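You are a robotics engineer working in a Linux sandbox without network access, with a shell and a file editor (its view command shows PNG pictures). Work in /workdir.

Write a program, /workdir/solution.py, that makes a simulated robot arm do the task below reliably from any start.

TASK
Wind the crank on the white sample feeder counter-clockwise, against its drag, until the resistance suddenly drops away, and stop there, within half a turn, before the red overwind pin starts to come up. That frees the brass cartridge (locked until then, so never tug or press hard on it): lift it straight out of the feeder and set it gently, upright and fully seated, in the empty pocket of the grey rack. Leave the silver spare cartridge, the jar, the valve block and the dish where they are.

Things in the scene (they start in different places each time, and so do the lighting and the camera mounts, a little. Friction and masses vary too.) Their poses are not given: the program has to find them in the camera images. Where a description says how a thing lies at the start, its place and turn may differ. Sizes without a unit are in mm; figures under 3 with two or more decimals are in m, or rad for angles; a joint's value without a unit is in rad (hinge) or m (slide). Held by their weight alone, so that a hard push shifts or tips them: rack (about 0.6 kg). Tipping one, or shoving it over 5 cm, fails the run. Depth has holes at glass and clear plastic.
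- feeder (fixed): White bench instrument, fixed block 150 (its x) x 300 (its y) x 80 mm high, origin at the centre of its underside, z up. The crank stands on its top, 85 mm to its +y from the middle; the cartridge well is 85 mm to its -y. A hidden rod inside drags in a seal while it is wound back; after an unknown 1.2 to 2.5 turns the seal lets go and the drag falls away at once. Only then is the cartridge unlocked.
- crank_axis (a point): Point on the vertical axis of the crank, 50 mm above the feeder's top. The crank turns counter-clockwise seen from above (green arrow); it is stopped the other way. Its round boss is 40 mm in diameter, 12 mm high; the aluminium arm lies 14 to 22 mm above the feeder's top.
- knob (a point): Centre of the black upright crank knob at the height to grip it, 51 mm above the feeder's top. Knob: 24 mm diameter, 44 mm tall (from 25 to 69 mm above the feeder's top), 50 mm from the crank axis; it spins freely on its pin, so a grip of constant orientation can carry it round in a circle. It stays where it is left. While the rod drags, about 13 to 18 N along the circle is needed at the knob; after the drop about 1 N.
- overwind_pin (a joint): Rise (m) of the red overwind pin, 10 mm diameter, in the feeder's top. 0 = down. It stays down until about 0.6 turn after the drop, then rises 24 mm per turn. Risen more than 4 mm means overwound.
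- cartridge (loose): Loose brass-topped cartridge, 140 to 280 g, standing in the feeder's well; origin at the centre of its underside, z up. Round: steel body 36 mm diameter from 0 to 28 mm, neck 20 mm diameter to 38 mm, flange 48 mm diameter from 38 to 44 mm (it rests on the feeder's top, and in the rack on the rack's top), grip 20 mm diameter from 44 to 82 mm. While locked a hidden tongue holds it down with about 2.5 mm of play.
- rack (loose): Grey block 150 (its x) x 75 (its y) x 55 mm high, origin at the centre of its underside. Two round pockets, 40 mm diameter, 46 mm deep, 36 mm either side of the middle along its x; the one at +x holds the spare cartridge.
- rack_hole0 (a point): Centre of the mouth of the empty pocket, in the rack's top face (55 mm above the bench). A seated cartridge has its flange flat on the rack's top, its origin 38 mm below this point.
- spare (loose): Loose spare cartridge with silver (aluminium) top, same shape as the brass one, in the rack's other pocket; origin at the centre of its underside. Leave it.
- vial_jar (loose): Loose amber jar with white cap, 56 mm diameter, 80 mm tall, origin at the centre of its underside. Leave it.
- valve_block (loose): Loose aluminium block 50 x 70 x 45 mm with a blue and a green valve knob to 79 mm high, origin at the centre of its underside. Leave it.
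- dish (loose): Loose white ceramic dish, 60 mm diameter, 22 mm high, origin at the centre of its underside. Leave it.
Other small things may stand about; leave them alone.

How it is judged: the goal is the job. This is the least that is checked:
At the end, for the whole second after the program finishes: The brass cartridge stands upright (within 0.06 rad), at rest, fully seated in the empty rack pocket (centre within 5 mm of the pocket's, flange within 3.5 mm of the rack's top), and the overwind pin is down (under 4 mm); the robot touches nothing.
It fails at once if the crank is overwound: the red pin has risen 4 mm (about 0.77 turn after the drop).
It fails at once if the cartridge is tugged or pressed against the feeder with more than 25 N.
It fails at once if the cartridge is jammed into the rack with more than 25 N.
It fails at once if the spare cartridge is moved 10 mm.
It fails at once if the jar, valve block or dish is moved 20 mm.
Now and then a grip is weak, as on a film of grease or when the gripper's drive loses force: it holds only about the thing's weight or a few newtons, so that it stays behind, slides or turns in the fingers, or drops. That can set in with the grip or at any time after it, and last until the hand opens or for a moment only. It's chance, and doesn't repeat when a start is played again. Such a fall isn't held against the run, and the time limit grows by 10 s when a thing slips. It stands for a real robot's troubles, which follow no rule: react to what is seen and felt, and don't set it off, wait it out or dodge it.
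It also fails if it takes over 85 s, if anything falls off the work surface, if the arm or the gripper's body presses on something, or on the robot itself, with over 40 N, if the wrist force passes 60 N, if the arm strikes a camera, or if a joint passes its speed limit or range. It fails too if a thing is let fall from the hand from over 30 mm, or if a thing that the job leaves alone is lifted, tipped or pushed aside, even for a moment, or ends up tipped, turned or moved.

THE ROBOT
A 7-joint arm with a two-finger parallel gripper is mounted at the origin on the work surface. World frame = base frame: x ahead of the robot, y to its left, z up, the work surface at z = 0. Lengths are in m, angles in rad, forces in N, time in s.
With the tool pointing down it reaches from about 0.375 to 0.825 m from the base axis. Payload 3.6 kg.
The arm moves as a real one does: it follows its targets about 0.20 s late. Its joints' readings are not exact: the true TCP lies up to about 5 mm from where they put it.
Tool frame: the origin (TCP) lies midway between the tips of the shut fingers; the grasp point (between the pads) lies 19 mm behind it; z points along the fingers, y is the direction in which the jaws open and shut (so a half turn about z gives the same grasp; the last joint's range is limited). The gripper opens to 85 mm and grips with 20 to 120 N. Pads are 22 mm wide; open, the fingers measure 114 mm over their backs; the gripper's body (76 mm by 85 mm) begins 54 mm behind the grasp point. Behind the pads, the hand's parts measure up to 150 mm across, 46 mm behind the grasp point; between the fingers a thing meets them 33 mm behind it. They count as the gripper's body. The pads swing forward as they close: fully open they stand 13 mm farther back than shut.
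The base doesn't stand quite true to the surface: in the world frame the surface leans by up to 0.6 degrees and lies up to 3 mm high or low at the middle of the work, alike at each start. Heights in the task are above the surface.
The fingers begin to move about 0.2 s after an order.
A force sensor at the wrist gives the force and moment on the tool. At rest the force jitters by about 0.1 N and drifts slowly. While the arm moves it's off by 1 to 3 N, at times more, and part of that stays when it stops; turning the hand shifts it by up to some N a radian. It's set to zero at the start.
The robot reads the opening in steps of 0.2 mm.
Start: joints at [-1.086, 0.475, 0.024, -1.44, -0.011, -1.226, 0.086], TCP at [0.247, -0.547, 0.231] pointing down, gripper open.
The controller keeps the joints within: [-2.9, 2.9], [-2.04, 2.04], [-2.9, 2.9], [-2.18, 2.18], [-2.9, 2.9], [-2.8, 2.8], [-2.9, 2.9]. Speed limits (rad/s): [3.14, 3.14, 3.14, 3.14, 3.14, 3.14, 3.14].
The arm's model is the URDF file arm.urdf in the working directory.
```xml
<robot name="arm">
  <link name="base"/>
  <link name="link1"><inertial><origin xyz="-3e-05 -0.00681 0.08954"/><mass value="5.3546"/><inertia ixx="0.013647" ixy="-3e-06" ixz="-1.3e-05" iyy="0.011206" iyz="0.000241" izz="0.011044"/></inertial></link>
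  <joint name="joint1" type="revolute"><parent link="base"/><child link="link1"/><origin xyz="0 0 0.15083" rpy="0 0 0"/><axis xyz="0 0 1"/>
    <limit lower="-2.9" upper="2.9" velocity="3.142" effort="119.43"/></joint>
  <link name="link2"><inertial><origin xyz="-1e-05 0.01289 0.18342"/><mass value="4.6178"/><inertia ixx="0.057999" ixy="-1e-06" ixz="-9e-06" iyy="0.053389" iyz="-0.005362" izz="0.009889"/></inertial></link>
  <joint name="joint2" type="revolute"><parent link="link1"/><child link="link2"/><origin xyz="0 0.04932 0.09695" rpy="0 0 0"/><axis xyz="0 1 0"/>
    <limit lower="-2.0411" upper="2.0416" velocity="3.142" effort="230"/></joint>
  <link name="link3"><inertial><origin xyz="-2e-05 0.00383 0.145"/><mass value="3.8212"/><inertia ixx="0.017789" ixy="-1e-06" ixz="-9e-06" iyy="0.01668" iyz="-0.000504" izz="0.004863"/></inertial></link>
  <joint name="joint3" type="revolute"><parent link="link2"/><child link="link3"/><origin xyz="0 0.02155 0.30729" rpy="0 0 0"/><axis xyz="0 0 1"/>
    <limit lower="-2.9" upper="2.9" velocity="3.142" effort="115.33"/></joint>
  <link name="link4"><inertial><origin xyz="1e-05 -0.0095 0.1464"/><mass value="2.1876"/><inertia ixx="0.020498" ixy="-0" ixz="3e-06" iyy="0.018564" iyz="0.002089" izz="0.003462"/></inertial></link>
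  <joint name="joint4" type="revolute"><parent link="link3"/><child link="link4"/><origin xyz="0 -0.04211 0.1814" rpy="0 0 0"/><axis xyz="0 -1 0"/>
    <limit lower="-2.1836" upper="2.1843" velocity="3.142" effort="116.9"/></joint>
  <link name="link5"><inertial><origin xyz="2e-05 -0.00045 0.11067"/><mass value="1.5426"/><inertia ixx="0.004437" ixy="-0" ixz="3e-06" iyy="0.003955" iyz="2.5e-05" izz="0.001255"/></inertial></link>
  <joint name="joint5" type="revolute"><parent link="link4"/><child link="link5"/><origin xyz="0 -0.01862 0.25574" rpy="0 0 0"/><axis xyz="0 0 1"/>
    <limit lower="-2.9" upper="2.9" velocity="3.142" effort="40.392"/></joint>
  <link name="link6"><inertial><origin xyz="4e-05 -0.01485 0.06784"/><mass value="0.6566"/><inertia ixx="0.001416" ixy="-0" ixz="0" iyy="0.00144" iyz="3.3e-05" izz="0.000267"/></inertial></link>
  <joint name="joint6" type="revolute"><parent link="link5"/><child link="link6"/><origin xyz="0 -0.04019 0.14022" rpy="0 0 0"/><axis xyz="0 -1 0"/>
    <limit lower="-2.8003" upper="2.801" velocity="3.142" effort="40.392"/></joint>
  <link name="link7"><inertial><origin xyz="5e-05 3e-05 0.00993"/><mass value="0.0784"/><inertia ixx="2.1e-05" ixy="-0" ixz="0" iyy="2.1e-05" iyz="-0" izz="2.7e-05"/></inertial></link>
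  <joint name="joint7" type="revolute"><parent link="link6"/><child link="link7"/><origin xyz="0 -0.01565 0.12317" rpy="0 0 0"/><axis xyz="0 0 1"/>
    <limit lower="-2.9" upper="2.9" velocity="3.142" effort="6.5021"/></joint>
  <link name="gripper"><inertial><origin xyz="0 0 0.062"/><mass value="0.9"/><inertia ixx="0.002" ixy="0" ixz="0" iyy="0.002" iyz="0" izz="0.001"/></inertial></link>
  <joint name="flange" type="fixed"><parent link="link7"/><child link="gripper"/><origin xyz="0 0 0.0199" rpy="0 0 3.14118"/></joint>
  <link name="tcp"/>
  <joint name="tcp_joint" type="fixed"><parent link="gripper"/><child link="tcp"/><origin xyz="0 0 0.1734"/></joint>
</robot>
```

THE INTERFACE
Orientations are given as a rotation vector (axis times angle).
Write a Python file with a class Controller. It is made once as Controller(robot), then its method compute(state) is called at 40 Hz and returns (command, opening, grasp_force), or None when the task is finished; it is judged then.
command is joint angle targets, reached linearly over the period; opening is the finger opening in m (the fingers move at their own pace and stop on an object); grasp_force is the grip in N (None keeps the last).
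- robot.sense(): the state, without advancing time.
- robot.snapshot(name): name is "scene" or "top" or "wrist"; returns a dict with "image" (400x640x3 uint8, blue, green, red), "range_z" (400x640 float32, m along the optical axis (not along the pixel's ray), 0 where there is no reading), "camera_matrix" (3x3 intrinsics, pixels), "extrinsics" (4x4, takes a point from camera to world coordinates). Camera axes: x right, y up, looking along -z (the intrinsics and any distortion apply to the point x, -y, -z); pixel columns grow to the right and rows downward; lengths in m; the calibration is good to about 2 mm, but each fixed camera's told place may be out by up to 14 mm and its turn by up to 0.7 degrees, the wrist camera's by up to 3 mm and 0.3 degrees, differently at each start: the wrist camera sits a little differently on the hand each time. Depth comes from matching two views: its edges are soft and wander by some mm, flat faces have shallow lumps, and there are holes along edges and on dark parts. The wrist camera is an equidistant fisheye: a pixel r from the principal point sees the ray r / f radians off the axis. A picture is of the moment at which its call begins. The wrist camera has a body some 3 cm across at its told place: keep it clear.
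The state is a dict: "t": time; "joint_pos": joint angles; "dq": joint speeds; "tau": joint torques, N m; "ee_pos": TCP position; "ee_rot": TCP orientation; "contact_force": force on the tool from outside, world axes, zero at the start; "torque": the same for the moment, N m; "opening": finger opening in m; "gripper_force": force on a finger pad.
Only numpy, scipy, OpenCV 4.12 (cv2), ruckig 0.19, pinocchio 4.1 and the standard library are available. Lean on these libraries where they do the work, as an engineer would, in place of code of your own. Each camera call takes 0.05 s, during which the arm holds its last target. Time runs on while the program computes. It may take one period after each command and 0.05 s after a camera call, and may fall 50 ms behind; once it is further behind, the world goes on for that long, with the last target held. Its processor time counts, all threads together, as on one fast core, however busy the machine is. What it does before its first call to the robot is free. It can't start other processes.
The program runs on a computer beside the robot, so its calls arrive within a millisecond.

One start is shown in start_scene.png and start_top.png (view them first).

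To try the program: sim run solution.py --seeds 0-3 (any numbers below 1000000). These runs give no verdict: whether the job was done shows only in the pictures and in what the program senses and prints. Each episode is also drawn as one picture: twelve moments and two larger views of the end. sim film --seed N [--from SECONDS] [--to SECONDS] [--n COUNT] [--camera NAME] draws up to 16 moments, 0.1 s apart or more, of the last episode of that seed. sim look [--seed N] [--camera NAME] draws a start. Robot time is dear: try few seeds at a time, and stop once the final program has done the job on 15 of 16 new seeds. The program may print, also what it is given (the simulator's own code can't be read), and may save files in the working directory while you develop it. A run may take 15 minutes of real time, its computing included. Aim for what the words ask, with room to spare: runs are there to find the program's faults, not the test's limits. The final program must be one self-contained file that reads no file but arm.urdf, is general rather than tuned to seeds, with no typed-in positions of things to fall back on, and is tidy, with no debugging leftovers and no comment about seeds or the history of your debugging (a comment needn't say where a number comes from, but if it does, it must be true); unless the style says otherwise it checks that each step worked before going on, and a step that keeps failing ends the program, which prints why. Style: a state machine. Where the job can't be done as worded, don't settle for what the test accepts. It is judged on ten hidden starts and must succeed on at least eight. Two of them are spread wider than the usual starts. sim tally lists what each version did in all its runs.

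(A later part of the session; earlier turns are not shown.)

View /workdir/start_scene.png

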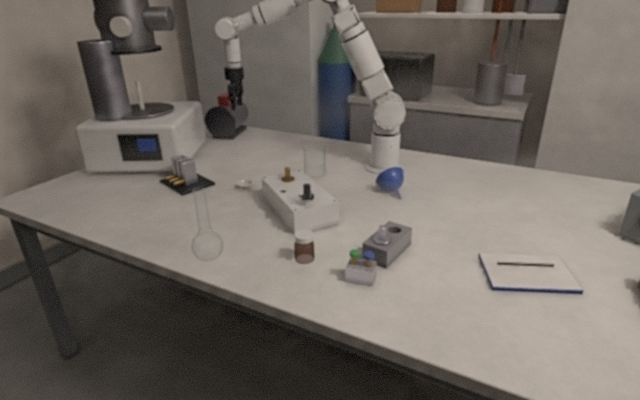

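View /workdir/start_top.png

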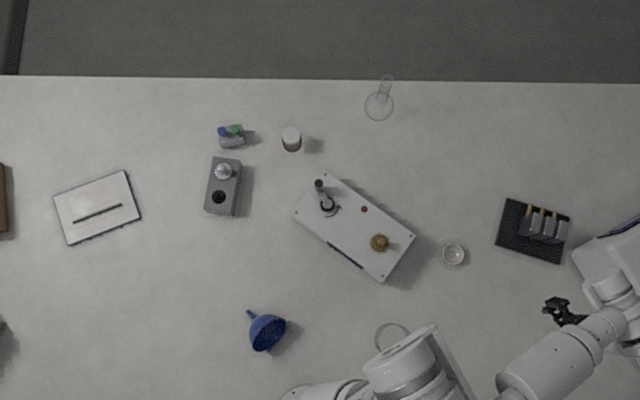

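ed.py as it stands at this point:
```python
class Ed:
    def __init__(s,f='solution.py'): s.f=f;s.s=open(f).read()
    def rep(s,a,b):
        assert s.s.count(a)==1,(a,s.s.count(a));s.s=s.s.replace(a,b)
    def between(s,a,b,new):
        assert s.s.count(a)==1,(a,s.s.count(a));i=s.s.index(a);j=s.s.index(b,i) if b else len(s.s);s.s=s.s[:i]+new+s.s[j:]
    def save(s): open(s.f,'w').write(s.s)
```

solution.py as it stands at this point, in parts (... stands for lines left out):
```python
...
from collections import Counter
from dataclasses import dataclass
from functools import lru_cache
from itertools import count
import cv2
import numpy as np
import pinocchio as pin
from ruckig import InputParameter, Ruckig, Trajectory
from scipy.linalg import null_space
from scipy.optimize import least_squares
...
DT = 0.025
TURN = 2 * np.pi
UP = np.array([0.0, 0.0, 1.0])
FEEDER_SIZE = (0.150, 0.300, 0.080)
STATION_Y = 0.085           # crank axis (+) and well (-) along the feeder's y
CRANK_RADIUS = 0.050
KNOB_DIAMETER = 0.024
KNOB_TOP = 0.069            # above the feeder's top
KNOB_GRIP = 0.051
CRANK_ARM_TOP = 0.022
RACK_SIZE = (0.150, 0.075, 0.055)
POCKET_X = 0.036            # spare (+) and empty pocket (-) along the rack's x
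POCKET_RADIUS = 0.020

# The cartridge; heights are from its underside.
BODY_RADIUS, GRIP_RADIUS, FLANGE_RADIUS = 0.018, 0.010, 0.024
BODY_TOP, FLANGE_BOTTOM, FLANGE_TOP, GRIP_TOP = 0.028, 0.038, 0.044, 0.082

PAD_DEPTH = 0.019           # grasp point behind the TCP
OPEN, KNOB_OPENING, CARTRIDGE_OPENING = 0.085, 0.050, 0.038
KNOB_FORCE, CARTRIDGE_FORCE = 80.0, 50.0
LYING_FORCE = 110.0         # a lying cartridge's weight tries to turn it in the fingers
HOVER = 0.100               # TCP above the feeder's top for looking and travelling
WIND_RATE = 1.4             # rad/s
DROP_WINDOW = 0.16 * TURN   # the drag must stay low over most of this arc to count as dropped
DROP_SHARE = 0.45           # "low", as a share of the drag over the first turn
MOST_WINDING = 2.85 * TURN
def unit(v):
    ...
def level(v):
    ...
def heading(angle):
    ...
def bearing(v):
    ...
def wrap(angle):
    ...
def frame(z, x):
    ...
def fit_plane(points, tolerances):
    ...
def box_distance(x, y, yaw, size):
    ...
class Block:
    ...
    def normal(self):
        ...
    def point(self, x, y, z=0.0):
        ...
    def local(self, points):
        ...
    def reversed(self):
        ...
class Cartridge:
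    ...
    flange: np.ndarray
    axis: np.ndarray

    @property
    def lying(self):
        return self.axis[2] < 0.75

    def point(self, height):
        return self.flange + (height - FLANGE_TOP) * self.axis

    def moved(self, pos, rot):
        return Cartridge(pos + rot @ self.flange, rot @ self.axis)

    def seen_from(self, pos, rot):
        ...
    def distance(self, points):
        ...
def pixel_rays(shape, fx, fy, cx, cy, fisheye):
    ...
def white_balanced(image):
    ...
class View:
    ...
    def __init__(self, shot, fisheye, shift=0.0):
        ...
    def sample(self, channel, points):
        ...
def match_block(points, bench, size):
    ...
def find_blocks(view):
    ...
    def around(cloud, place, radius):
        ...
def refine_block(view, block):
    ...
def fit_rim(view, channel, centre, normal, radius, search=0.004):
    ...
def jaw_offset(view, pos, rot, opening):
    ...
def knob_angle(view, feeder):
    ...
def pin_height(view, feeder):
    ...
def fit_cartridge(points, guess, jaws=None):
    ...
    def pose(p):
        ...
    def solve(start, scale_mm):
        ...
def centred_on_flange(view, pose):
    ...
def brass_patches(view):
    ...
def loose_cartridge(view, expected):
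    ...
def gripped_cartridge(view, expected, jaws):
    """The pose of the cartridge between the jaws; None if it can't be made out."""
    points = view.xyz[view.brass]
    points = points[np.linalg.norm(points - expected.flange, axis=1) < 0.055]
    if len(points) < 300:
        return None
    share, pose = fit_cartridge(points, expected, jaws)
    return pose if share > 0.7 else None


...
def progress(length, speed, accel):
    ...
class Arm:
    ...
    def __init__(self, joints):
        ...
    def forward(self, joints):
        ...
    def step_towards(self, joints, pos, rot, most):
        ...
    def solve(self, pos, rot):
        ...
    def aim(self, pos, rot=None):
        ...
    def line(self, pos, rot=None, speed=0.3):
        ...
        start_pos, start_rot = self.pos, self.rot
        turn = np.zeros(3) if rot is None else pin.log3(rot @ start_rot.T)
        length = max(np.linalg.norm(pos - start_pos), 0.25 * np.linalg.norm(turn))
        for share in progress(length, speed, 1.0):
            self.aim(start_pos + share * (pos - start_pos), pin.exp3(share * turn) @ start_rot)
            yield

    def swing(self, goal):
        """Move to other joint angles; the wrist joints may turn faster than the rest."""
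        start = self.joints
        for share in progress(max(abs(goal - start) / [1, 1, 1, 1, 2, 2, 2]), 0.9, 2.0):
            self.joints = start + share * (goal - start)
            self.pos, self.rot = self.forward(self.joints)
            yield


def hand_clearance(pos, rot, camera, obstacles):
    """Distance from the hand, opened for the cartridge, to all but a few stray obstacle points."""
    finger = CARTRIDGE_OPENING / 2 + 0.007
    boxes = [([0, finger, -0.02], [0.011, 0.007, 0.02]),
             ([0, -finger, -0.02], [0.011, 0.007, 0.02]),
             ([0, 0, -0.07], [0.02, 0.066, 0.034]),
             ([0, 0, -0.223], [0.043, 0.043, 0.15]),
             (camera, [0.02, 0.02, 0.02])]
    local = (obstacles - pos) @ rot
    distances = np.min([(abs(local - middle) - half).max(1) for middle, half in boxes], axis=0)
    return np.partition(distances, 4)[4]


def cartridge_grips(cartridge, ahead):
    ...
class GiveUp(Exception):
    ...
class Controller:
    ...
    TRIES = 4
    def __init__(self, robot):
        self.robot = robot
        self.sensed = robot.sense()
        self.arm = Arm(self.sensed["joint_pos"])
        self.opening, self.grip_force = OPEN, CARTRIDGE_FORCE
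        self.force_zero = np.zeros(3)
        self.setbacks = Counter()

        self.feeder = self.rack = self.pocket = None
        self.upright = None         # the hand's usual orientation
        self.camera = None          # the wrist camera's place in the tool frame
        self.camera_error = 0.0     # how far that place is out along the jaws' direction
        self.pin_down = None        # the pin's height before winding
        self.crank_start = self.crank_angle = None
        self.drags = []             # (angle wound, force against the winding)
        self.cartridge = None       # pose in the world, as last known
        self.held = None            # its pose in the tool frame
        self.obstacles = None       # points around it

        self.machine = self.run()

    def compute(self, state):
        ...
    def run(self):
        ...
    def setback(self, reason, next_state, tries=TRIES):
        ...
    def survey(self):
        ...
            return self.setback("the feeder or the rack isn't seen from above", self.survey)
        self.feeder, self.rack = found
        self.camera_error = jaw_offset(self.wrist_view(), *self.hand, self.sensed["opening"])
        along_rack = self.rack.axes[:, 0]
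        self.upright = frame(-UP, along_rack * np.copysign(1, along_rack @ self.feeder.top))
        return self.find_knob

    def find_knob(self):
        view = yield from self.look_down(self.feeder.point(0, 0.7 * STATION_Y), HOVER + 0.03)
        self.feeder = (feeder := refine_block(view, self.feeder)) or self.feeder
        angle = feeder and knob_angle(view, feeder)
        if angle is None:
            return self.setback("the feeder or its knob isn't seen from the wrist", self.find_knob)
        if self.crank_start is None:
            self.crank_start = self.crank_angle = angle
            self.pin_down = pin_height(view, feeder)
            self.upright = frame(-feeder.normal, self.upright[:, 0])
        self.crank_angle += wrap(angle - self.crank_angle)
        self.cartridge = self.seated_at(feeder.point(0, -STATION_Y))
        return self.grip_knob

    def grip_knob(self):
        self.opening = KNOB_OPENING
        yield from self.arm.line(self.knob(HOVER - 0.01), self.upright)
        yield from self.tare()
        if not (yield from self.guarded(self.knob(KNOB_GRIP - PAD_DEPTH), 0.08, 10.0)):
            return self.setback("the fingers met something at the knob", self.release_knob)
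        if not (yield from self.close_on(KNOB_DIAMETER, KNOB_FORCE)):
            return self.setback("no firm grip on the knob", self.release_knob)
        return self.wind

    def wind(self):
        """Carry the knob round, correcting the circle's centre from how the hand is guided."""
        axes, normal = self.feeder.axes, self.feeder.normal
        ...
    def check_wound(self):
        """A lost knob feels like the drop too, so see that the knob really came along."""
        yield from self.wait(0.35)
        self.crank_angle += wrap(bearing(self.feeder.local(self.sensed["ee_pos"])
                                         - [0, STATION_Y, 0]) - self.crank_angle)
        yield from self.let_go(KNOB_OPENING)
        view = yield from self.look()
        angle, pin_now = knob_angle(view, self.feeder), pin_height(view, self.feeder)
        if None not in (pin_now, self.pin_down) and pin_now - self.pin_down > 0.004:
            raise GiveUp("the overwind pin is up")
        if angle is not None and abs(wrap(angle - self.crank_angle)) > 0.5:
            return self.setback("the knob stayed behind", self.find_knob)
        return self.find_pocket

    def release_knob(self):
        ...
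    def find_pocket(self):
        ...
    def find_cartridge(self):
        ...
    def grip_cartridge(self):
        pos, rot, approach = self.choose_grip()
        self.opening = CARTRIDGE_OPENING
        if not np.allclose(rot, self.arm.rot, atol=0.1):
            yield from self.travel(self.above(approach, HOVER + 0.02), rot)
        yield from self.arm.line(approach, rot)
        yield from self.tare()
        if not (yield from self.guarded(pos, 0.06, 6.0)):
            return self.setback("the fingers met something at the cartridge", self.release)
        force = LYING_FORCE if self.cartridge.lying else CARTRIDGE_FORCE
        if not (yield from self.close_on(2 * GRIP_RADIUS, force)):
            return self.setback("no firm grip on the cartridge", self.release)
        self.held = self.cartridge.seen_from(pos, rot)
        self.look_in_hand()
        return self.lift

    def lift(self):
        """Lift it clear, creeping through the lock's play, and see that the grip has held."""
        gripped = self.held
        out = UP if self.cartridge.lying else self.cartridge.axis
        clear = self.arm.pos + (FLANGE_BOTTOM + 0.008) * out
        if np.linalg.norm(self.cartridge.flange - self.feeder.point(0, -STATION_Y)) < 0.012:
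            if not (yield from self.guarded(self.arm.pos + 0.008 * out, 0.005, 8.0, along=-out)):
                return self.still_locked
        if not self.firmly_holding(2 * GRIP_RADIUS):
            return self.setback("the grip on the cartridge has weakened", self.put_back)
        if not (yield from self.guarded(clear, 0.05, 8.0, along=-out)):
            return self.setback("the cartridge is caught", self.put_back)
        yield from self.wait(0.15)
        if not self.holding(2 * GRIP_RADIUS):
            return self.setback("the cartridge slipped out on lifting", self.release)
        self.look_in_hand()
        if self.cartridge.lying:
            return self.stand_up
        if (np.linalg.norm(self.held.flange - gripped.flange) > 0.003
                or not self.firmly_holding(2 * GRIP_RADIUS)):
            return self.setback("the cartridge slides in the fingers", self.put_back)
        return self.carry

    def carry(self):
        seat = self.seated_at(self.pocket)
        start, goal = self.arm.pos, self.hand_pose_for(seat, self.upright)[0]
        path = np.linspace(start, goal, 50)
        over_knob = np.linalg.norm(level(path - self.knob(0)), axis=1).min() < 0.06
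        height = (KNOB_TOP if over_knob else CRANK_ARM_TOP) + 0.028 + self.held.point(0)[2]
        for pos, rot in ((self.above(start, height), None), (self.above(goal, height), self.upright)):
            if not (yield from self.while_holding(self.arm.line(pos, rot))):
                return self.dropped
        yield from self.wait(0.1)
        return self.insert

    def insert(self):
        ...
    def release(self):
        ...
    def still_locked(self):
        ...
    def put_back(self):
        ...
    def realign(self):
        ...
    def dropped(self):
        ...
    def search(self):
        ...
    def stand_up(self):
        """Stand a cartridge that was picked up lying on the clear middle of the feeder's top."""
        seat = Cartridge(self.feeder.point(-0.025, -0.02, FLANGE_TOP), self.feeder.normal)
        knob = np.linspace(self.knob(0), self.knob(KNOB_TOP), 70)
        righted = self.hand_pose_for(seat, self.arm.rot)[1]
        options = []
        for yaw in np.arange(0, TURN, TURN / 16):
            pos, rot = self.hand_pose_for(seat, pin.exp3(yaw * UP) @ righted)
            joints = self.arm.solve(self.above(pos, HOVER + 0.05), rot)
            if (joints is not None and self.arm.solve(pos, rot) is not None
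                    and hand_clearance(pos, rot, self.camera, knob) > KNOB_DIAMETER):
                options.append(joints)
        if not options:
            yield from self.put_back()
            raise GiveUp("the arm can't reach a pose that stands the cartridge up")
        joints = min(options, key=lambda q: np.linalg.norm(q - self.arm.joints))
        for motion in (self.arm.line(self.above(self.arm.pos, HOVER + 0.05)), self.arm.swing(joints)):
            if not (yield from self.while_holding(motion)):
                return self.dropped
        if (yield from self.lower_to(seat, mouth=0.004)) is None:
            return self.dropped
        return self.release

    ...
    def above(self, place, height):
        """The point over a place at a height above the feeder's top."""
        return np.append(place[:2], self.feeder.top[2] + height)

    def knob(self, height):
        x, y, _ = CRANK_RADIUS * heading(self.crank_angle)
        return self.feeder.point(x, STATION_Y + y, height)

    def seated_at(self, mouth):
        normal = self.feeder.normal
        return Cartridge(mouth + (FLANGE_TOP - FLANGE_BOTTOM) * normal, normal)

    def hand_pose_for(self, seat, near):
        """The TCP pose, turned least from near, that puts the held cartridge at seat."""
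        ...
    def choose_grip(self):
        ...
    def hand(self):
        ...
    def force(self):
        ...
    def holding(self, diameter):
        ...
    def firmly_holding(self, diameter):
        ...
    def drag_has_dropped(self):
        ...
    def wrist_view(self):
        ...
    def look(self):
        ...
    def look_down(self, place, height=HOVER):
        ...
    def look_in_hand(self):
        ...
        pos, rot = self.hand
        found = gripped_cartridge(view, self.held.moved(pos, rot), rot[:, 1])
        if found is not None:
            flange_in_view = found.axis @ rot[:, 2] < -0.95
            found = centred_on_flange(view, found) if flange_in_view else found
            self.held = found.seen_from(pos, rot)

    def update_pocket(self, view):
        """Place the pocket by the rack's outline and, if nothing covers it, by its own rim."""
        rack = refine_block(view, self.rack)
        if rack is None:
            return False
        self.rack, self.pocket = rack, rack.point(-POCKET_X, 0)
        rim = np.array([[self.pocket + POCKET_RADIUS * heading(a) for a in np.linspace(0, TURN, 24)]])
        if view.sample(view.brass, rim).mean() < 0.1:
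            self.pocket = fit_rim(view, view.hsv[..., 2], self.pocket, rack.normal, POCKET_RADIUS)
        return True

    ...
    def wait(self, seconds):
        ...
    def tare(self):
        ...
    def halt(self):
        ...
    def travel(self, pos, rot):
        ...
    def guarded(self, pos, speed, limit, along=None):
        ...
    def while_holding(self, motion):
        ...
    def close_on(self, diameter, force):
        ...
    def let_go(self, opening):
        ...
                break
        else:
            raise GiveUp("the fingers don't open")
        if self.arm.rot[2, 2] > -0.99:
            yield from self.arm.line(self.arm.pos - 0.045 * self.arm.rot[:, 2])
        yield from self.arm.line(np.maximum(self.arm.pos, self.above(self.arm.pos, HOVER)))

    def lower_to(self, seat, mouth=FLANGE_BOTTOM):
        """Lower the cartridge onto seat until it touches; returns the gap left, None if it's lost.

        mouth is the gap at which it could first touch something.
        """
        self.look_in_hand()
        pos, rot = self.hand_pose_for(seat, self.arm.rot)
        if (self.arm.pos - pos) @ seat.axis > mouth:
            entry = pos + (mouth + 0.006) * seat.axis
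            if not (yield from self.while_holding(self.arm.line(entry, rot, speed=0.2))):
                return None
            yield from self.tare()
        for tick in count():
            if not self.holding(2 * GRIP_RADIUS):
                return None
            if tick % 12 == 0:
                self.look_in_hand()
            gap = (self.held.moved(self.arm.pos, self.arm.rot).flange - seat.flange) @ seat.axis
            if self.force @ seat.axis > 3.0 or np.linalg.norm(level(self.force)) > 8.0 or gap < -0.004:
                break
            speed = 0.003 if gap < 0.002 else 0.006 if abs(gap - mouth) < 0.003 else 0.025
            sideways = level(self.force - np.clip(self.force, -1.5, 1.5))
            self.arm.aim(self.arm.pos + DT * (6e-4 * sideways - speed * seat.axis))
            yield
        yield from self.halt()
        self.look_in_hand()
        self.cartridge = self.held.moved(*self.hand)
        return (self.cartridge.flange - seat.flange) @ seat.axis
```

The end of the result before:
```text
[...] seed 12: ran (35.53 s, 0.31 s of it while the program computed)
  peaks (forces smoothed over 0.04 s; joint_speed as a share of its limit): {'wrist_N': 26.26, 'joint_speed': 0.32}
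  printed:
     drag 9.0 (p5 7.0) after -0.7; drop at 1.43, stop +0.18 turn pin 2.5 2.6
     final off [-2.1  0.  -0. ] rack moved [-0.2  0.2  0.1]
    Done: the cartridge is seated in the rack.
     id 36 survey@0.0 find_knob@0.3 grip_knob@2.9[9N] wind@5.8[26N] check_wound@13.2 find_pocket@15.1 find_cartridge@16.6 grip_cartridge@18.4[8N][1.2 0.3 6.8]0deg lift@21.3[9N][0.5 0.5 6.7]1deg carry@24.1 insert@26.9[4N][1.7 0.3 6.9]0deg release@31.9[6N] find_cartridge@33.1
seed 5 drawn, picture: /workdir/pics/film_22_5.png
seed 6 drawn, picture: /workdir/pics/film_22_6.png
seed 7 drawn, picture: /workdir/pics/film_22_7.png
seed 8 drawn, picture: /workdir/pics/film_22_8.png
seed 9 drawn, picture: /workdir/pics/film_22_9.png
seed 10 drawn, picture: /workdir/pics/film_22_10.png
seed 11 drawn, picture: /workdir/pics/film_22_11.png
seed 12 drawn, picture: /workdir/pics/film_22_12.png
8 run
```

```bash
cd /workdir; cat > lg.py <<'E'
import pickle,sys,numpy as np
np.set_printoptions(precision=1,suppress=True,linewidth=170)
L=pickle.load(open(f'data/log_{sys.argv[1]}.pkl','rb'))
for st,p,ph,f in [l for l in L if float(sys.argv[2])<l[0]['t']<float(sys.argv[3])][::int(sys.argv[4])]: print('%.2f'%st['t'],ph,p*1e3,(st['ee_pos']-p)*1e3,f,round(st['opening']*1e3,1),round(st['gripper_force'],1))
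E
python3 lg.py 36 26.8 32.8 6; echo; python3 lg.py 49898 22.3 23.1 3;  cat solution.py devtail.py f_drop.py > dev_drop.py; sim run dev_drop.py --seeds 1,4
```

```text
26.82 carry [562.8 330.4 224.9] [ -5.1 -12.2   2.7] [ 0.4  0.5 -1.9] 18.6 49.1
27.02 insert [562.8 330.4 224.7] [-1.6 -0.8  1.7] [ 0.2  0.2 -2.3] 18.6 49.1
27.18 insert [562.8 330.4 214.8] [-0.2 -0.7 10.4] [ 0.   0.2 -1.7] 18.6 49.1
27.32 insert [562.7 330.2 187.4] [ 2.1  0.4 30.7] [ 0.4 -0.3 -0.7] 18.6 49.1
27.48 insert [562.7 330.1 157.4] [ 1.3  0.5 37.6] [-0.3  0.2 -2. ] 18.6 49.1
27.62 insert [562.6 329.9 128. ] [ 1.   0.3 38.8] [-0.2  0.3 -2.8] 18.6 49.1
27.77 insert [562.6 329.8 111.6] [ 0.8  0.2 26.8] [-0.  -0.2 -2.7] 18.6 49.1
27.93 insert [562.6 329.8 110.3] [0.4 0.  8.9] [-0.6 -0.7 -2.9] 18.6 49.1
28.07 insert [562.6 329.8 110.3] [0.3 0.1 2.5] [-0.1 -0.3 -2.6] 18.6 49.1
28.27 insert [562.6 329.8 109.1] [0.2 0.1 2. ] [-0.1 -0.1  0.1] 18.6 49.1
28.43 insert [562.5 329.9 106.7] [0.2 0.  2.8] [0.1 0.1 0.4] 18.6 49.1
28.62 insert [562.5 329.9 105.8] [ 0.  -0.   1.2] [ 0.1 -0.   0. ] 18.6 49.1
28.77 insert [562.5 329.9 104.9] [-0.  -0.   1.1] [0.2 0.  0.2] 18.6 49.1
28.98 insert [562.5 329.9 104. ] [-0.2 -0.1  0.7] [0.1 0.2 0.1] 18.6 49.1
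29.12 insert [562.5 329.9 103.1] [-0.3 -0.2  0.8] [-0.   0.2  0.1] 18.6 49.1
29.32 insert [562.5 329.9 102.2] [-0.5 -0.3  0.5] [ 0.2  0.1 -0. ] 18.6 49.1
29.48 insert [562.5 329.9 101.3] [-0.6 -0.4  0.6] [-0.2  0.3  0. ] 18.6 49.1
29.68 insert [562.5 329.9  98.1] [-0.5 -0.4  2.3] [-0.3 -0.1 -0.1] 18.6 49.1
29.82 insert [562.4 330.   94.3] [ 0.  -0.   4.2] [-0.1  0.   0.1] 18.6 49.1
30.02 insert [562.4 330.   90.6] [1.1 0.7 4.4] [ 0.1  0.1 -0.3] 18.6 49.0
30.18 insert [562.3 330.1  86.8] [0.9 0.5 5. ] [-0.2  0.5 -0.1] 18.6 49.0
30.38 insert [562.3 330.1  83.1] [0.3 0.2 3.8] [-0.2 -0.3 -0.1] 18.6 49.0
30.52 insert [562.3 330.1  79.3] [0.2 0.1 4.6] [-0.1  0.1  0.1] 18.6 49.0
30.73 insert [562.2 330.2  75.6] [ 0.1 -0.   3.7] [-0.2  0.3  0.1] 18.6 49.0
30.88 insert [562.2 330.2  71.8] [ 0.1 -0.   4.5] [ 0.2  0.1 -0.3] 18.6 49.0
31.07 insert [562.2 330.3  68.1] [ 0.  -0.   3.6] [-0.   0.   0.2] 18.6 49.0
31.23 insert [562.2 330.3  67.6] [-0.  -0.   1.6] [ 0.3  0.  -0. ] 18.6 49.0
31.43 insert [562.2 330.3  67.2] [ 0.  -0.   0.6] [-0.1 -0.1  0.1] 18.6 49.0
31.57 insert [562.1 330.3  66.7] [-0.1 -0.   0.6] [-0.1 -0.1  0.1] 18.6 49.0
31.77 insert [562.1 330.2  66.9] [ 0.  0. -0.] [-0.2  0.2  3.5] 18.6 49.4
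31.98 release [562.1 330.2  66.9] [ 0. -0. -0.] [0.1 0.4 4.6] 18.6 49.5
32.12 release [562.1 330.2  66.9] [ 0.  0. -0.] [0.1 0.5 5.6] 18.6 49.6
32.27 release [562.1 330.2  66.9] [-0.2 -0.2 -0.6] [-0.1 -0.3  2.7] 35.5 0.0
32.42 release [562.1 330.2  69.5] [-0.4 -0.3 -3.2] [-0.  -0.1  2.5] 37.9 0.0
32.58 release [562.1 330.2  90.1] [ -1.4  -0.9 -23.1] [0.2 0.2 1.5] 37.9 0.0
32.73 release [562.1 330.2 128.8] [ -1.3  -0.8 -45.6] [-0.2  0.8  1.5] 37.9 0.0

22.32 grip_cartridge [567.7 -48.9  88.2] [0.1 0.  0.2] [0.1 0.2 0. ] 37.9 0.0
22.40 grip_cartridge [567.7 -48.9  88.2] [0.1 0.  0.1] [ 0.1  0.2 -0.1] 37.9 0.0
22.48 grip_cartridge [567.7 -48.9  88.2] [0.1 0.  0.1] [ 0.2  0.2 -0.1] 28.5 0.0
22.55 grip_cartridge [567.7 -48.9  88.2] [ 0.  -0.   0.3] [0.  0.9 0.4] 18.6 49.8
22.62 grip_cartridge [567.7 -48.9  88.2] [ 0.1 -0.   0.2] [0.1 0.1 4.6] 18.6 49.9
22.70 grip_cartridge [567.7 -48.9  88.2] [ 0.1 -0.1  0.2] [0.3 0.2 4.7] 18.6 50.0
22.77 grip_cartridge [567.7 -48.9  88.2] [ 0.1 -0.1  0.2] [0.1 0.3 5. ] 18.6 50.0
22.85 grip_cartridge [567.7 -48.9  88.2] [ 0.1 -0.   0. ] [0.2 0.2 0.6] 19.6 7.6
22.93 release [567.7 -48.9  88.2] [ 0.1 -0.  -0. ] [0.2 0.1 0.6] 19.8 5.1
23.00 release [567.7 -48.9  88.2] [ 0. -0. -0.] [0.4 0.1 0.6] 19.8 5.0
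23.07 release [567.7 -48.9  88.2] [ 0.  -0.  -0.1] [ 0.  -0.   0.2] 22.1 0.0
seed 1: ran (74.65 s, 1.05 s of it while the program computed)
  peaks (forces smoothed over 0.04 s; joint_speed as a share of its limit): {'wrist_N': 23.35, 'joint_speed': 0.57}
  printed:
     drag 8.9 (p5 6.9) after 0.8; drop at 1.67, stop +0.17 turn pin 3.1 3.3
    inject 4 27.7583
    28.3 s: the cartridge fell from the fingers; next: find_pocket
    30.5 s: the cartridge has moved; next: find_cartridge
    45.6 s: the cartridge has moved; next: find_cartridge
     final off [-2.2  1.2  0.1] rack moved [-0.2  2.1  0. ]
    Done: the cartridge is seated in the rack.
     id 76889 survey@0.0 find_knob@0.3 grip_knob@2.8[8N] wind@5.8[24N] check_wound@14.4 find_pocket@16.2 find_cartridge@17.9 grip_cartridge@20.0[6N][0.8 0.  6.5]0deg lift@22.8[6N][0.7 0.  6.5]1deg carry@25.6 dropped@28.0 find_pocket@28.3 find_cartridge@29.5 find_cartridge@30.5 grip_cartridge@31.8[5N][18.1  0.  -8.3]-81deg lift@36.8[5N][17.9 -0.  -7.9]-80deg stand_up@38.1[7N][18.2 -0.  -8.3]-80deg release@42.4[7N] find_cartridge@43.8 find_cartridge@45.6 grip_cartridge@46.8[8N][17.9 -0.   3.4]-51deg lift@51.3[4N][17.7  0.   3.7]-50deg stand_up@52.6[9N][18.1 -0.   3.5]-51deg release@57.3[9N] find_cartridge@58.6 grip_cartridge@60.3[7N][0.4 0.  6.7]1deg lift@63.0[4N][0.4 0.  6.7]0deg carry@64.3 insert@66.5[4N][0.8 0.3 6.8]1deg release@70.9[4N] find_cartridge@72.1
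seed 4: ran (74.56 s, 0.56 s of it while the program computed)
  peaks (forces smoothed over 0.04 s; joint_speed as a share of its limit): {'wrist_N': 23.72, 'joint_speed': 0.57}
  printed:
     drag 9.1 (p5 7.2) after 0.8; drop at 1.61, stop +0.18 turn pin 2.7 3.1
    22.5 s: no firm grip on the cartridge; next: release
    30.3 s: the cartridge slipped out on lifting; next: release
    inject 4 40.3917
    41.0 s: the cartridge fell from the fingers; next: find_pocket
    43.2 s: the cartridge has moved; next: find_cartridge
     final off [-0.8 -0.1 -0.2] rack moved [-0.1  0.4  0. ]
    Done: the cartridge is seated in the rack.
     id 43714 survey@0.0 find_knob@0.3 grip_knob@2.6[7N] wind@5.6[25N] check_wound@13.9 find_pocket@15.7 find_cartridge@17.6 grip_cartridge@19.7[5N] release@22.5[2N] find_cartridge@23.6 grip_cartridge@24.7[5N][ 0.5 -0.2  6.8]1deg lift@27.5[5N][ 0.5 -0.2  6.8]1deg release@30.3[1N] find_cartridge@31.3 grip_cartridge@32.4[5N][0.5 0.  7. ]0deg lift@35.2[4N][ 0.1 -0.5  6.9]0deg carry@38.0 dropped@40.6 find_pocket@41.0 find_cartridge@42.1 find_cartridge@43.2 grip_cartridge@44.5[4N][18.6 -0.   2.4]-50deg lift@49.8[4N][18.5 -0.   2.6]-50deg stand_up@51.1[5N][18.9 -0.   2.5]-50deg release@56.5[4N] find_cartridge@57.9 grip_cartridge@59.5[8N][-0.1 -0.2  7. ]-0deg lift@62.2[4N][-0.1 -0.5  6.9]0deg carry@63.5 insert@65.9[5N][0.8 0.  7. ]0deg release@70.9[4N] find_cartridge@72.1
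seed 1 drawn, picture: /workdir/pics/film_24_1.png
seed 4 drawn, picture: /workdir/pics/film_24_4.png
2 run
```

```bash
cd /workdir; python3 lg.py 76889 40.6 43.9 4; echo; python3 lg.py 43714 28.9 30.4 3; sim film --seed 1 --from 41.5 --to 44.5 --n 6 --camera scene; python3 - <<'E'
import pickle,cv2,numpy as np
S=pickle.load(open('data/shots_76889_0.pkl','rb'))
I=[s[2]['image'] for s in S if s[1]=='stand_up'];print(len(I))
cv2.imwrite('m.png',np.hstack([I[0],I[-1]]))
E
```

View /workdir/m.png

```text
40.61 stand_up [524.4 -73.7 213.8] [0.9 0.8 8.6] [ 0.2 -0.2 -5.5] 16.4 107.2
40.71 stand_up [524.5 -73.8 196.4] [ 0.7  0.4 23.4] [-0.1 -0.3 -5. ] 16.4 107.2
40.81 stand_up [524.5 -73.9 176.4] [ 0.4  0.6 33.3] [-0.4 -0.  -4.3] 16.4 107.2
40.91 stand_up [524.5 -74.  157.9] [ 0.5  0.8 35.7] [-0.2  0.1 -4.6] 16.4 107.2
41.01 stand_up [524.5 -74.  147. ] [ 0.6  0.7 28.9] [ 0.6  0.6 -5.5] 16.4 107.2
41.11 stand_up [524.5 -74.  144.7] [ 0.5  0.6 16. ] [ 0.2 -0.1 -6. ] 16.4 107.2
41.21 stand_up [524.5 -74.  144.6] [0.3 0.3 6.8] [ 0.1 -0.5 -6.1] 16.4 107.2
41.31 stand_up [524.5 -74.  144.6] [0.2 0.  2.7] [ 0.5 -0.1 -5.7] 16.4 107.2
41.41 stand_up [524.5 -74.  144.6] [ 0.2 -0.   1. ] [-0.1 -0.2 -5.4] 16.4 107.2
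41.56 stand_up [524.5 -74.  142.8] [0.3 0.2 1.9] [0.1 0.2 0.3] 16.4 107.2
41.66 stand_up [524.5 -74.  140.7] [0.3 0.3 3. ] [ 0.   0.2 -0.3] 16.4 107.2
41.76 stand_up [524.5 -74.  140.1] [0.2 0.2 2.1] [ 0.1 -0.1  0. ] 16.4 107.2
41.91 stand_up [524.5 -74.  139.5] [ 0. -0.  1.] [-0. -0.  0.] 16.4 107.2
42.01 stand_up [524.5 -74.  138.9] [-0.  -0.1  0.8] [0.2 0.2 0. ] 16.4 107.2
42.11 stand_up [524.5 -74.  138.3] [-0.1 -0.1  0.5] [ 0.  -0.   0.1] 16.4 107.2
42.26 stand_up [524.4 -74.2 138.5] [ 0.  -0.1 -0. ] [0.4 1.1 4.9] 16.4 107.4
42.36 stand_up [524.4 -74.2 138.5] [ 0.1 -0.2 -0.1] [0.6 1.4 6.9] 16.4 107.4
42.51 release [524.4 -74.2 138.5] [-0.  -0.2 -0.1] [0.7 1.2 6.5] 16.4 107.4
42.61 release [524.4 -74.2 138.5] [-0.1 -0.2 -0.1] [0.4 0.8 6.1] 16.4 107.4
42.71 release [524.4 -74.2 138.5] [-0.3 -0.2 -0.6] [-0.   0.1  2.1] 29.8 0.0
42.81 release [524.4 -74.1 138.5] [-0.3 -0.2 -0.6] [ 0.2 -0.2  1.9] 37.9 0.0
42.91 release [523.8 -69.9 139.3] [ 0.5 -4.2 -1.4] [ 0.3 -0.1  1.9] 37.9 0.0
43.01 release [521.9 -57.5 141.5] [  1.9 -15.4  -3. ] [ 0.2 -0.4  1.9] 37.9 0.0
43.11 release [519.8 -42.5 144.3] [  1.8 -27.7  -4.4] [-0.4 -0.1  1.7] 37.9 0.0
43.21 release [518.3 -32.5 146.1] [  2.1 -26.9  -4. ] [0.  0.4 1.8] 37.9 0.0
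43.31 release [518.  -30.4 146.5] [  1.8 -13.9  -2.4] [0.  0.4 1.9] 37.9 0.0
43.41 release [518.  -30.4 147.1] [ 1.3 -2.2 -2.1] [0.2 1.1 1.9] 37.9 0.0
43.51 release [518.  -30.4 153.2] [ 0.4  0.1 -6.8] [0.  0.2 2.1] 37.9 0.0
43.61 release [518.  -30.4 164.2] [  0.1   1.5 -14.9] [ 0.  -0.1  1.6] 37.9 0.0
43.71 release [518.  -30.4 172.4] [  0.1   1.4 -16.1] [-0.1 -0.2  2.1] 37.9 0.0
43.81 release [518.  -30.4 173.9] [ 0.4  1.2 -9.2] [ 0.7 -0.3  2.4] 37.9 0.0

28.92 lift [ 574.3 -157.4   91.3] [-0.3  0.1 -1.2] [-0.  -0.  -2.7] 18.6 49.0
28.99 lift [ 574.3 -157.4   91.7] [-0.2  0.1 -1.1] [-0.1  0.1 -2.8] 18.6 49.0
29.07 lift [ 574.3 -157.4   92. ] [-0.1  0.1 -1.1] [ 0.2  0.1 -2.9] 18.6 49.0
29.14 lift [ 574.3 -157.4   92.4] [-0.1  0.  -1. ] [ 0.2  0.2 -2.8] 18.6 49.0
29.22 lift [ 574.3 -157.4   92.7] [-0.1  0.  -0.9] [-0.1 -0.1 -2.9] 18.6 49.0
29.29 lift [ 574.4 -157.4   93.2] [-0.   0.  -1.1] [ 0.2 -0.1 -2.9] 18.6 49.0
29.37 lift [ 574.4 -157.4   96.2] [-0.1  0.1 -3.7] [ 0.3 -0.2 -3. ] 18.6 49.0
29.44 lift [ 574.4 -157.5  100. ] [-0.2  0.1 -6.5] [ 0.3  0.2 -3. ] 18.6 49.0
29.52 lift [ 574.5 -157.5  103.7] [-0.2  0.1 -8.1] [ 0.1 -0.5 -2.3] 19.3 19.1
29.59 lift [ 574.5 -157.5  107.5] [ 0.1  0.  -8.7] [ 0.1  0.  -1.3] 19.3 12.7
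29.67 lift [ 574.5 -157.6  111.2] [ 0.1  0.  -9. ] [ 0.3 -0.4 -1.4] 19.3 11.0
29.74 lift [ 574.6 -157.6  115. ] [ 0.1  0.1 -9.2] [-0.1 -0.6 -1.4] 19.1 15.2
29.82 lift [ 574.6 -157.7  118.7] [-0.   0.1 -9.4] [ 0.4 -0.6 -1.4] 18.8 16.7
29.89 lift [ 574.7 -157.7  122.5] [-0.   0.2 -9.6] [ 0.2 -0.8 -1.3] 18.4 16.7
29.97 lift [ 574.7 -157.8  126.2] [-0.   0.2 -9.6] [ 0.2 -0.6 -1.6] 17.6 16.6
30.04 lift [ 574.7 -157.8  129.6] [ 0.1  0.2 -8.9] [ 0.1 -0.4  0.2] 7.2 0.0
30.12 lift [ 574.7 -157.8  130.7] [ 0.1  0.2 -6.4] [-0.3 -0.6 -0. ] 0.0 0.0
30.19 lift [ 574.7 -157.8  130.7] [ 0.1  0.2 -3.4] [ 0.2 -0.3  0.2] 0.0 0.0
30.27 lift [ 574.7 -157.8  130.7] [ 0.1  0.2 -1.7] [ 0.5 -0.1 -0. ] 0.0 0.0
30.34 release [ 574.7 -157.8  130.7] [ 0.1  0.3 -0.8] [ 0.1  0.1 -0.4] 0.0 0.0
picture: /workdir/pics/part_2_1.png
8
```

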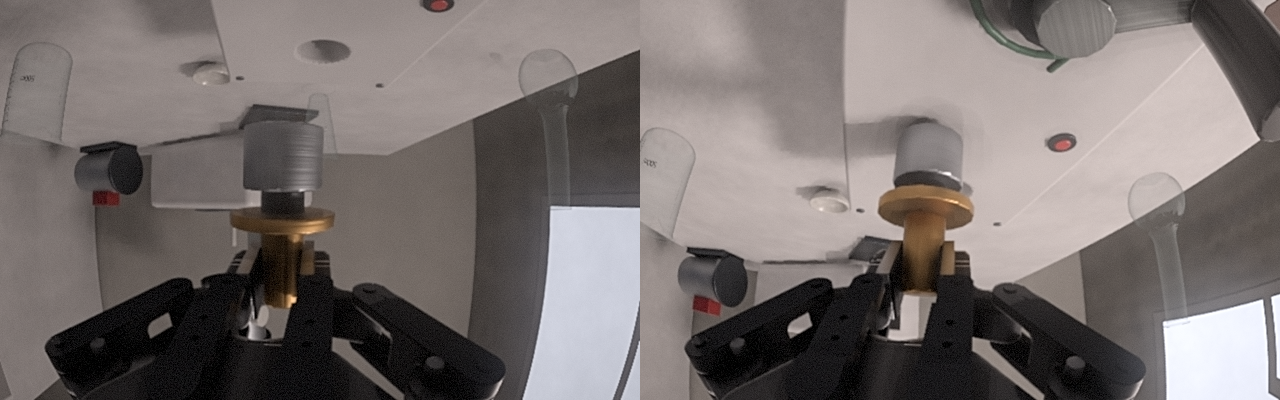

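```bash
cd /workdir; python3 - <<'E'
from ed import Ed
e=Ed()
e.between("    def swing(","def hand_clearance(",'''    def swing(self, goal):
        """Move through joint space to goal, without letting the TCP sag on the way."""
        start, start_z, goal_z = self.joints, self.pos[2], self.forward(goal)[0][2]
        for share in progress(max(abs(goal - start) / [1, 1, 1, 1, 2, 2, 2]), 0.9, 2.0):
            self.joints = start + share * (goal - start)
            self.pos, self.rot = self.forward(self.joints)
            self.pos[2] = max(self.pos[2], start_z + share * (goal_z - start_z))
            for _ in range(2):
                self.joints = self.step_towards(self.joints, self.pos, self.rot, 0.15)


''')
e.rep('''    def point(self, height):
''','''    @property
    def way_out(self):
        """The direction in which to lift it."""
        return UP if self.lying else self.axis

    def point(self, height):
''')
e.rep('''    share, pose = fit_cartridge(points, expected, jaws)
''','''    slid = np.quantile((points - expected.point(GRIP_TOP)) @ expected.axis, 0.98)
    share, pose = fit_cartridge(points, Cartridge(expected.point(FLANGE_TOP + slid), expected.axis), jaws)
''')
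e.between("    def find_knob(self):","        if not (yield from self.guarded(self.knob(KNOB_GRIP",'''    def find_knob(self):
        behind_crank = self.feeder.point(0, STATION_Y) - 0.025 * self.upright[:, 0]
        view = yield from self.look_down(behind_crank, HOVER + 0.03)
        feeder = refine_block(view, self.feeder)
        if feeder is None:
            return self.setback("the feeder isn't seen from the wrist", self.find_knob)
        self.feeder = feeder
        if not self.update_crank(view):
            return self.setback("the knob isn't seen", self.find_knob)
        if self.crank_start is None:
            self.crank_start = self.crank_angle
            self.pin_down = pin_height(view, feeder)
            self.upright = frame(-feeder.normal, self.upright[:, 0])
        self.cartridge = self.seated_at(feeder.point(0, -STATION_Y))
        return self.grip_knob

    def grip_knob(self):
        self.opening = KNOB_OPENING
        yield from self.arm.line(self.knob(HOVER), self.upright)
        yield from self.tare()
        self.update_crank(self.wrist_view())
''')
e.rep("        self.crank_start = self.crank_angle = None\n","        self.crank_start = None\n        self.crank_angle = 0.0      # on the feeder, counting whole turns too\n")
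e.between('''        self.crank_angle += wrap(bearing(self.feeder.local''','''        return self.find_pocket
''','''        hand_angle = bearing(self.feeder.local(self.sensed["ee_pos"]) - [0, STATION_Y, 0])
        yield from self.let_go(KNOB_OPENING)
        view = yield from self.look()
        pin_now = pin_height(view, self.feeder)
        if None not in (pin_now, self.pin_down) and pin_now - self.pin_down > 0.004:
            raise GiveUp("the overwind pin is up")
        if self.update_crank(view) and abs(wrap(self.crank_angle - hand_angle)) > 0.5:
            return self.setback("the knob stayed behind", self.find_knob)
''')
e.rep('''    def update_pocket(''','''    def update_crank(self, view):
        angle = knob_angle(view, self.feeder)
        if angle is not None:
            self.crank_angle += wrap(angle - self.crank_angle)
        return angle is not None

    def update_pocket(''')
e.between("    def lift(self):","    def carry(",'''    def lift(self):
        """Lift it clear, creeping through the lock's play, and see that the grip has held."""
        gripped, start, out = self.held, self.arm.pos, self.cartridge.way_out
        in_well = np.linalg.norm(self.cartridge.flange - self.feeder.point(0, -STATION_Y)) < 0.012
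        for rise, speed in ((0.008, 0.005 if in_well else 0.05), (FLANGE_BOTTOM + 0.008, 0.05)):
            for _ in self.arm.line(start + rise * out, speed=speed):
                yield
                if self.force @ out < -8.0:
                    yield from self.halt()
                    if in_well:
                        return self.still_locked
                    return self.setback("the cartridge is caught", self.put_back)
                if not self.firmly_holding(GRIP_DIAMETER):
                    yield from self.halt()
                    return self.setback("the grip on the cartridge has weakened", self.put_back)
        yield from self.wait(0.15)
        self.look_in_hand()
        if self.cartridge.lying:
            return self.stand_up
        if np.linalg.norm(self.held.flange - gripped.flange) > 0.003:
            return self.setback("the cartridge slides in the fingers", self.put_back)
        return self.carry

''')
e.rep("        knob = np.linspace(self.knob(0), self.knob(KNOB_TOP), 70)\n","        obstacles = self.feeder_points()\n")
e.rep("self.camera, knob) > KNOB_DIAMETER):","self.camera, obstacles) > 0.015):")
e.rep('''    def seated_at(''','''    def feeder_points(self):
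        """Points on the feeder's top, on the disc that the crank sweeps, and up the knob."""
        x, y = np.mgrid[-0.5:0.5:30j, -0.5:0.5:60j].reshape(2, -1) * np.c_[[FEEDER_SIZE[:2]]].T
        z = np.where(np.hypot(x, y - STATION_Y) < CRANK_RADIUS, CRANK_ARM_TOP, 0.0)
        points = self.feeder.top + np.column_stack([x, y, z]) @ self.feeder.axes.T
        knob = points[np.linalg.norm(level(points - self.knob(0)), axis=1) < KNOB_DIAMETER / 2]
        layers = [level(knob) + self.knob(h)[2] * UP for h in np.linspace(CRANK_ARM_TOP, KNOB_TOP, 6)]
        return np.vstack([points, *layers])

    def seated_at('''.replace("x, y = np.mgrid[-0.5:0.5:30j, -0.5:0.5:60j].reshape(2, -1) * np.c_[[FEEDER_SIZE[:2]]].T","x, y = (np.mgrid[-0.5:0.5:30j, -0.5:0.5:60j].reshape(2, -1).T * FEEDER_SIZE[:2]).T"))
e.between("    def lower_to(",None,'''    def lower_to(self, seat, mouth=FLANGE_BOTTOM):
        """Lower the cartridge onto seat until it touches; returns the gap left, None if it's lost.

        It goes slowly at the end and where the gap is mouth, at which it may meet a pocket's rim.
        """
        out = seat.way_out
        self.look_in_hand()
        pos, rot = self.hand_pose_for(seat, self.arm.rot)
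        if (self.arm.pos - pos) @ out > mouth:
            entry = pos + (mouth + 0.006) * out
            if not (yield from self.while_holding(self.arm.line(entry, rot, speed=0.2))):
                return None
            yield from self.tare()
        crept = 0.0
        for tick in count():
            if not self.holding(GRIP_DIAMETER):
                return None
            if self.force @ out > 3.0 or np.linalg.norm(level(self.force)) > 8.0 or crept > 0.006:
                break
            if tick % 12 == 0:
                self.look_in_hand()
            gap = (self.held.moved(self.arm.pos, self.arm.rot).flange - seat.flange) @ out
            speed = 0.006 if abs(gap - mouth) < 0.003 else 0.025
            if gap < 0.002:
                speed = 0.003
                crept += speed * DT
            sideways = level(self.force - np.clip(self.force, -1.5, 1.5))
            self.arm.aim(self.arm.pos + DT * (6e-4 * sideways - speed * out))
            yield
        yield from self.halt()
        self.look_in_hand()
        self.cartridge = self.held.moved(*self.hand)
        return (self.cartridge.flange - seat.flange) @ out
''')
e.s=e.s.replace("2 * GRIP_RADIUS","GRIP_DIAMETER")
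e.rep("BODY_TOP, FLANGE_BOTTOM, FLANGE_TOP, GRIP_TOP =","GRIP_DIAMETER = 2 * GRIP_RADIUS\nBODY_TOP, FLANGE_BOTTOM, FLANGE_TOP, GRIP_TOP =")
e.save()
E
cat > f_misc.py <<'E'
    def fault(s,out):
        if s.ph=='wind' and not hasattr(s,'tf') and s.crank_angle-s.crank_start>2.5: s.tf=s.sensed['t'];print('inject knob loss',s.tf)
        if hasattr(s,'tf') and s.sensed['t']<s.tf+.3: return out[0],.028,out[2]
        return out
    def drag_has_dropped(s):
        if not hasattr(s,'early') and s.drags[-1][0]>6.4: s.early=1;print('inject false drop');return True
        return super().drag_has_dropped()
    def carry(s):
        s.pocket=s.pocket+[.003,.003,0];print('inject pocket error')
        return (yield from super().carry())
E
cat solution.py devtail.py f_misc.py > dev_misc.py; sim run dev_misc.py --seeds 13;  cat solution.py devtail.py f_drop.py > dev_drop.py; sim run dev_drop.py --seeds 1,14,15
```

```text
seed 13: stopped at 0.38 s: the program stopped with an error, or used up its computing time (0.38 s, 0.26 s of it while the program computed)
  peaks (forces smoothed over 0.04 s; joint_speed as a share of its limit): {'wrist_N': 0.01, 'joint_speed': 0.0}
  printed:
    Traceback (most recent call last):
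      File "/workdir/dev_misc.py", line 1053, in compute
        out=super().compute(st)
      File "/workdir/dev_misc.py", line 543, in compute
        next(self.machine)
        ~~~~^^^^^^^^^^^^^^
      File "/workdir/dev_misc.py", line 552, in run
        state = yield from state()
                ^^^^^^^^^^^^^^^^^^
      File "/workdir/dev_misc.py", line 1039, in g
        r=yield from f()
          ^^^^^^^^^^^^^^
      File "/workdir/dev_misc.py", line 580, in find_knob
        view = yield from self.look_down(behind_crank, HOVER + 0.03)
               ^^^^^^^^^^^^^^^^^^^^^^^^^^^^^^^^^^^^^^^^^^^^^^^^^^^^^
      File "/workdir/dev_misc.py", line 889, in look_down
        yield from self.travel(self.above(pos, height), self.upright)
      File "/workdir/dev_misc.py", line 945, in travel
        yield from self.arm.swing(joints)
    TypeError: 'NoneType' object is not iterable
1 run
seed 1: stopped at 0.40 s: the program stopped with an error, or used up its computing time (0.4 s, 0.28 s of it while the program computed)
  peaks (forces smoothed over 0.04 s; joint_speed as a share of its limit): {'wrist_N': 0.01, 'joint_speed': 0.0}
  printed:
    Traceback (most recent call last):
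      File "/workdir/dev_drop.py", line 1053, in compute
        out=super().compute(st)
      File "/workdir/dev_drop.py", line 543, in compute
        next(self.machine)
        ~~~~^^^^^^^^^^^^^^
      File "/workdir/dev_drop.py", line 552, in run
        state = yield from state()
                ^^^^^^^^^^^^^^^^^^
      File "/workdir/dev_drop.py", line 1039, in g
        r=yield from f()
          ^^^^^^^^^^^^^^
      File "/workdir/dev_drop.py", line 580, in find_knob
        view = yield from self.look_down(behind_crank, HOVER + 0.03)
               ^^^^^^^^^^^^^^^^^^^^^^^^^^^^^^^^^^^^^^^^^^^^^^^^^^^^^
      File "/workdir/dev_drop.py", line 889, in look_down
        yield from self.travel(self.above(pos, height), self.upright)
      File "/workdir/dev_drop.py", line 945, in travel
        yield from self.arm.swing(joints)
    TypeError: 'NoneType' object is not iterable
seed 14: stopped at 0.40 s: the program stopped with an error, or used up its computing time (0.4 s, 0.28 s of it while the program computed)
  peaks (forces smoothed over 0.04 s; joint_speed as a share of its limit): {'wrist_N': 0.01, 'joint_speed': 0.0}
  printed:
    Traceback (most recent call last):
      File "/workdir/dev_drop.py", line 1053, in compute
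        out=super().compute(st)
      File "/workdir/dev_drop.py", line 543, in compute
        next(self.machine)
        ~~~~^^^^^^^^^^^^^^
      File "/workdir/dev_drop.py", line 552, in run
        state = yield from state()
                ^^^^^^^^^^^^^^^^^^
      File "/workdir/dev_drop.py", line 1039, in g
        r=yield from f()
          ^^^^^^^^^^^^^^
      File "/workdir/dev_drop.py", line 580, in find_knob
        view = yield from self.look_down(behind_crank, HOVER + 0.03)
               ^^^^^^^^^^^^^^^^^^^^^^^^^^^^^^^^^^^^^^^^^^^^^^^^^^^^^
      File "/workdir/dev_drop.py", line 889, in look_down
        yield from self.travel(self.above(pos, height), self.upright)
      File "/workdir/dev_drop.py", line 945, in travel
        yield from self.arm.swing(joints)
    TypeError: 'NoneType' object is not iterable
seed 15: stopped at 0.39 s: the program stopped with an error, or used up its computing time (0.39 s, 0.27 s of it while the program computed)
  peaks (forces smoothed over 0.04 s; joint_speed as a share of its limit): {'wrist_N': 0.01, 'joint_speed': 0.0}
  printed:
    Traceback (most recent call last):
      File "/workdir/dev_drop.py", line 1053, in compute
        out=super().compute(st)
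      File "/workdir/dev_drop.py", line 543, in compute
        next(self.machine)
        ~~~~^^^^^^^^^^^^^^
      File "/workdir/dev_drop.py", line 552, in run
        state = yield from state()
                ^^^^^^^^^^^^^^^^^^
      File "/workdir/dev_drop.py", line 1039, in g
        r=yield from f()
          ^^^^^^^^^^^^^^
      File "/workdir/dev_drop.py", line 580, in find_knob
        view = yield from self.look_down(behind_crank, HOVER + 0.03)
               ^^^^^^^^^^^^^^^^^^^^^^^^^^^^^^^^^^^^^^^^^^^^^^^^^^^^^
      File "/workdir/dev_drop.py", line 889, in look_down
        yield from self.travel(self.above(pos, height), self.upright)
      File "/workdir/dev_drop.py", line 945, in travel
        yield from self.arm.swing(joints)
    TypeError: 'NoneType' object is not iterable
3 run
```

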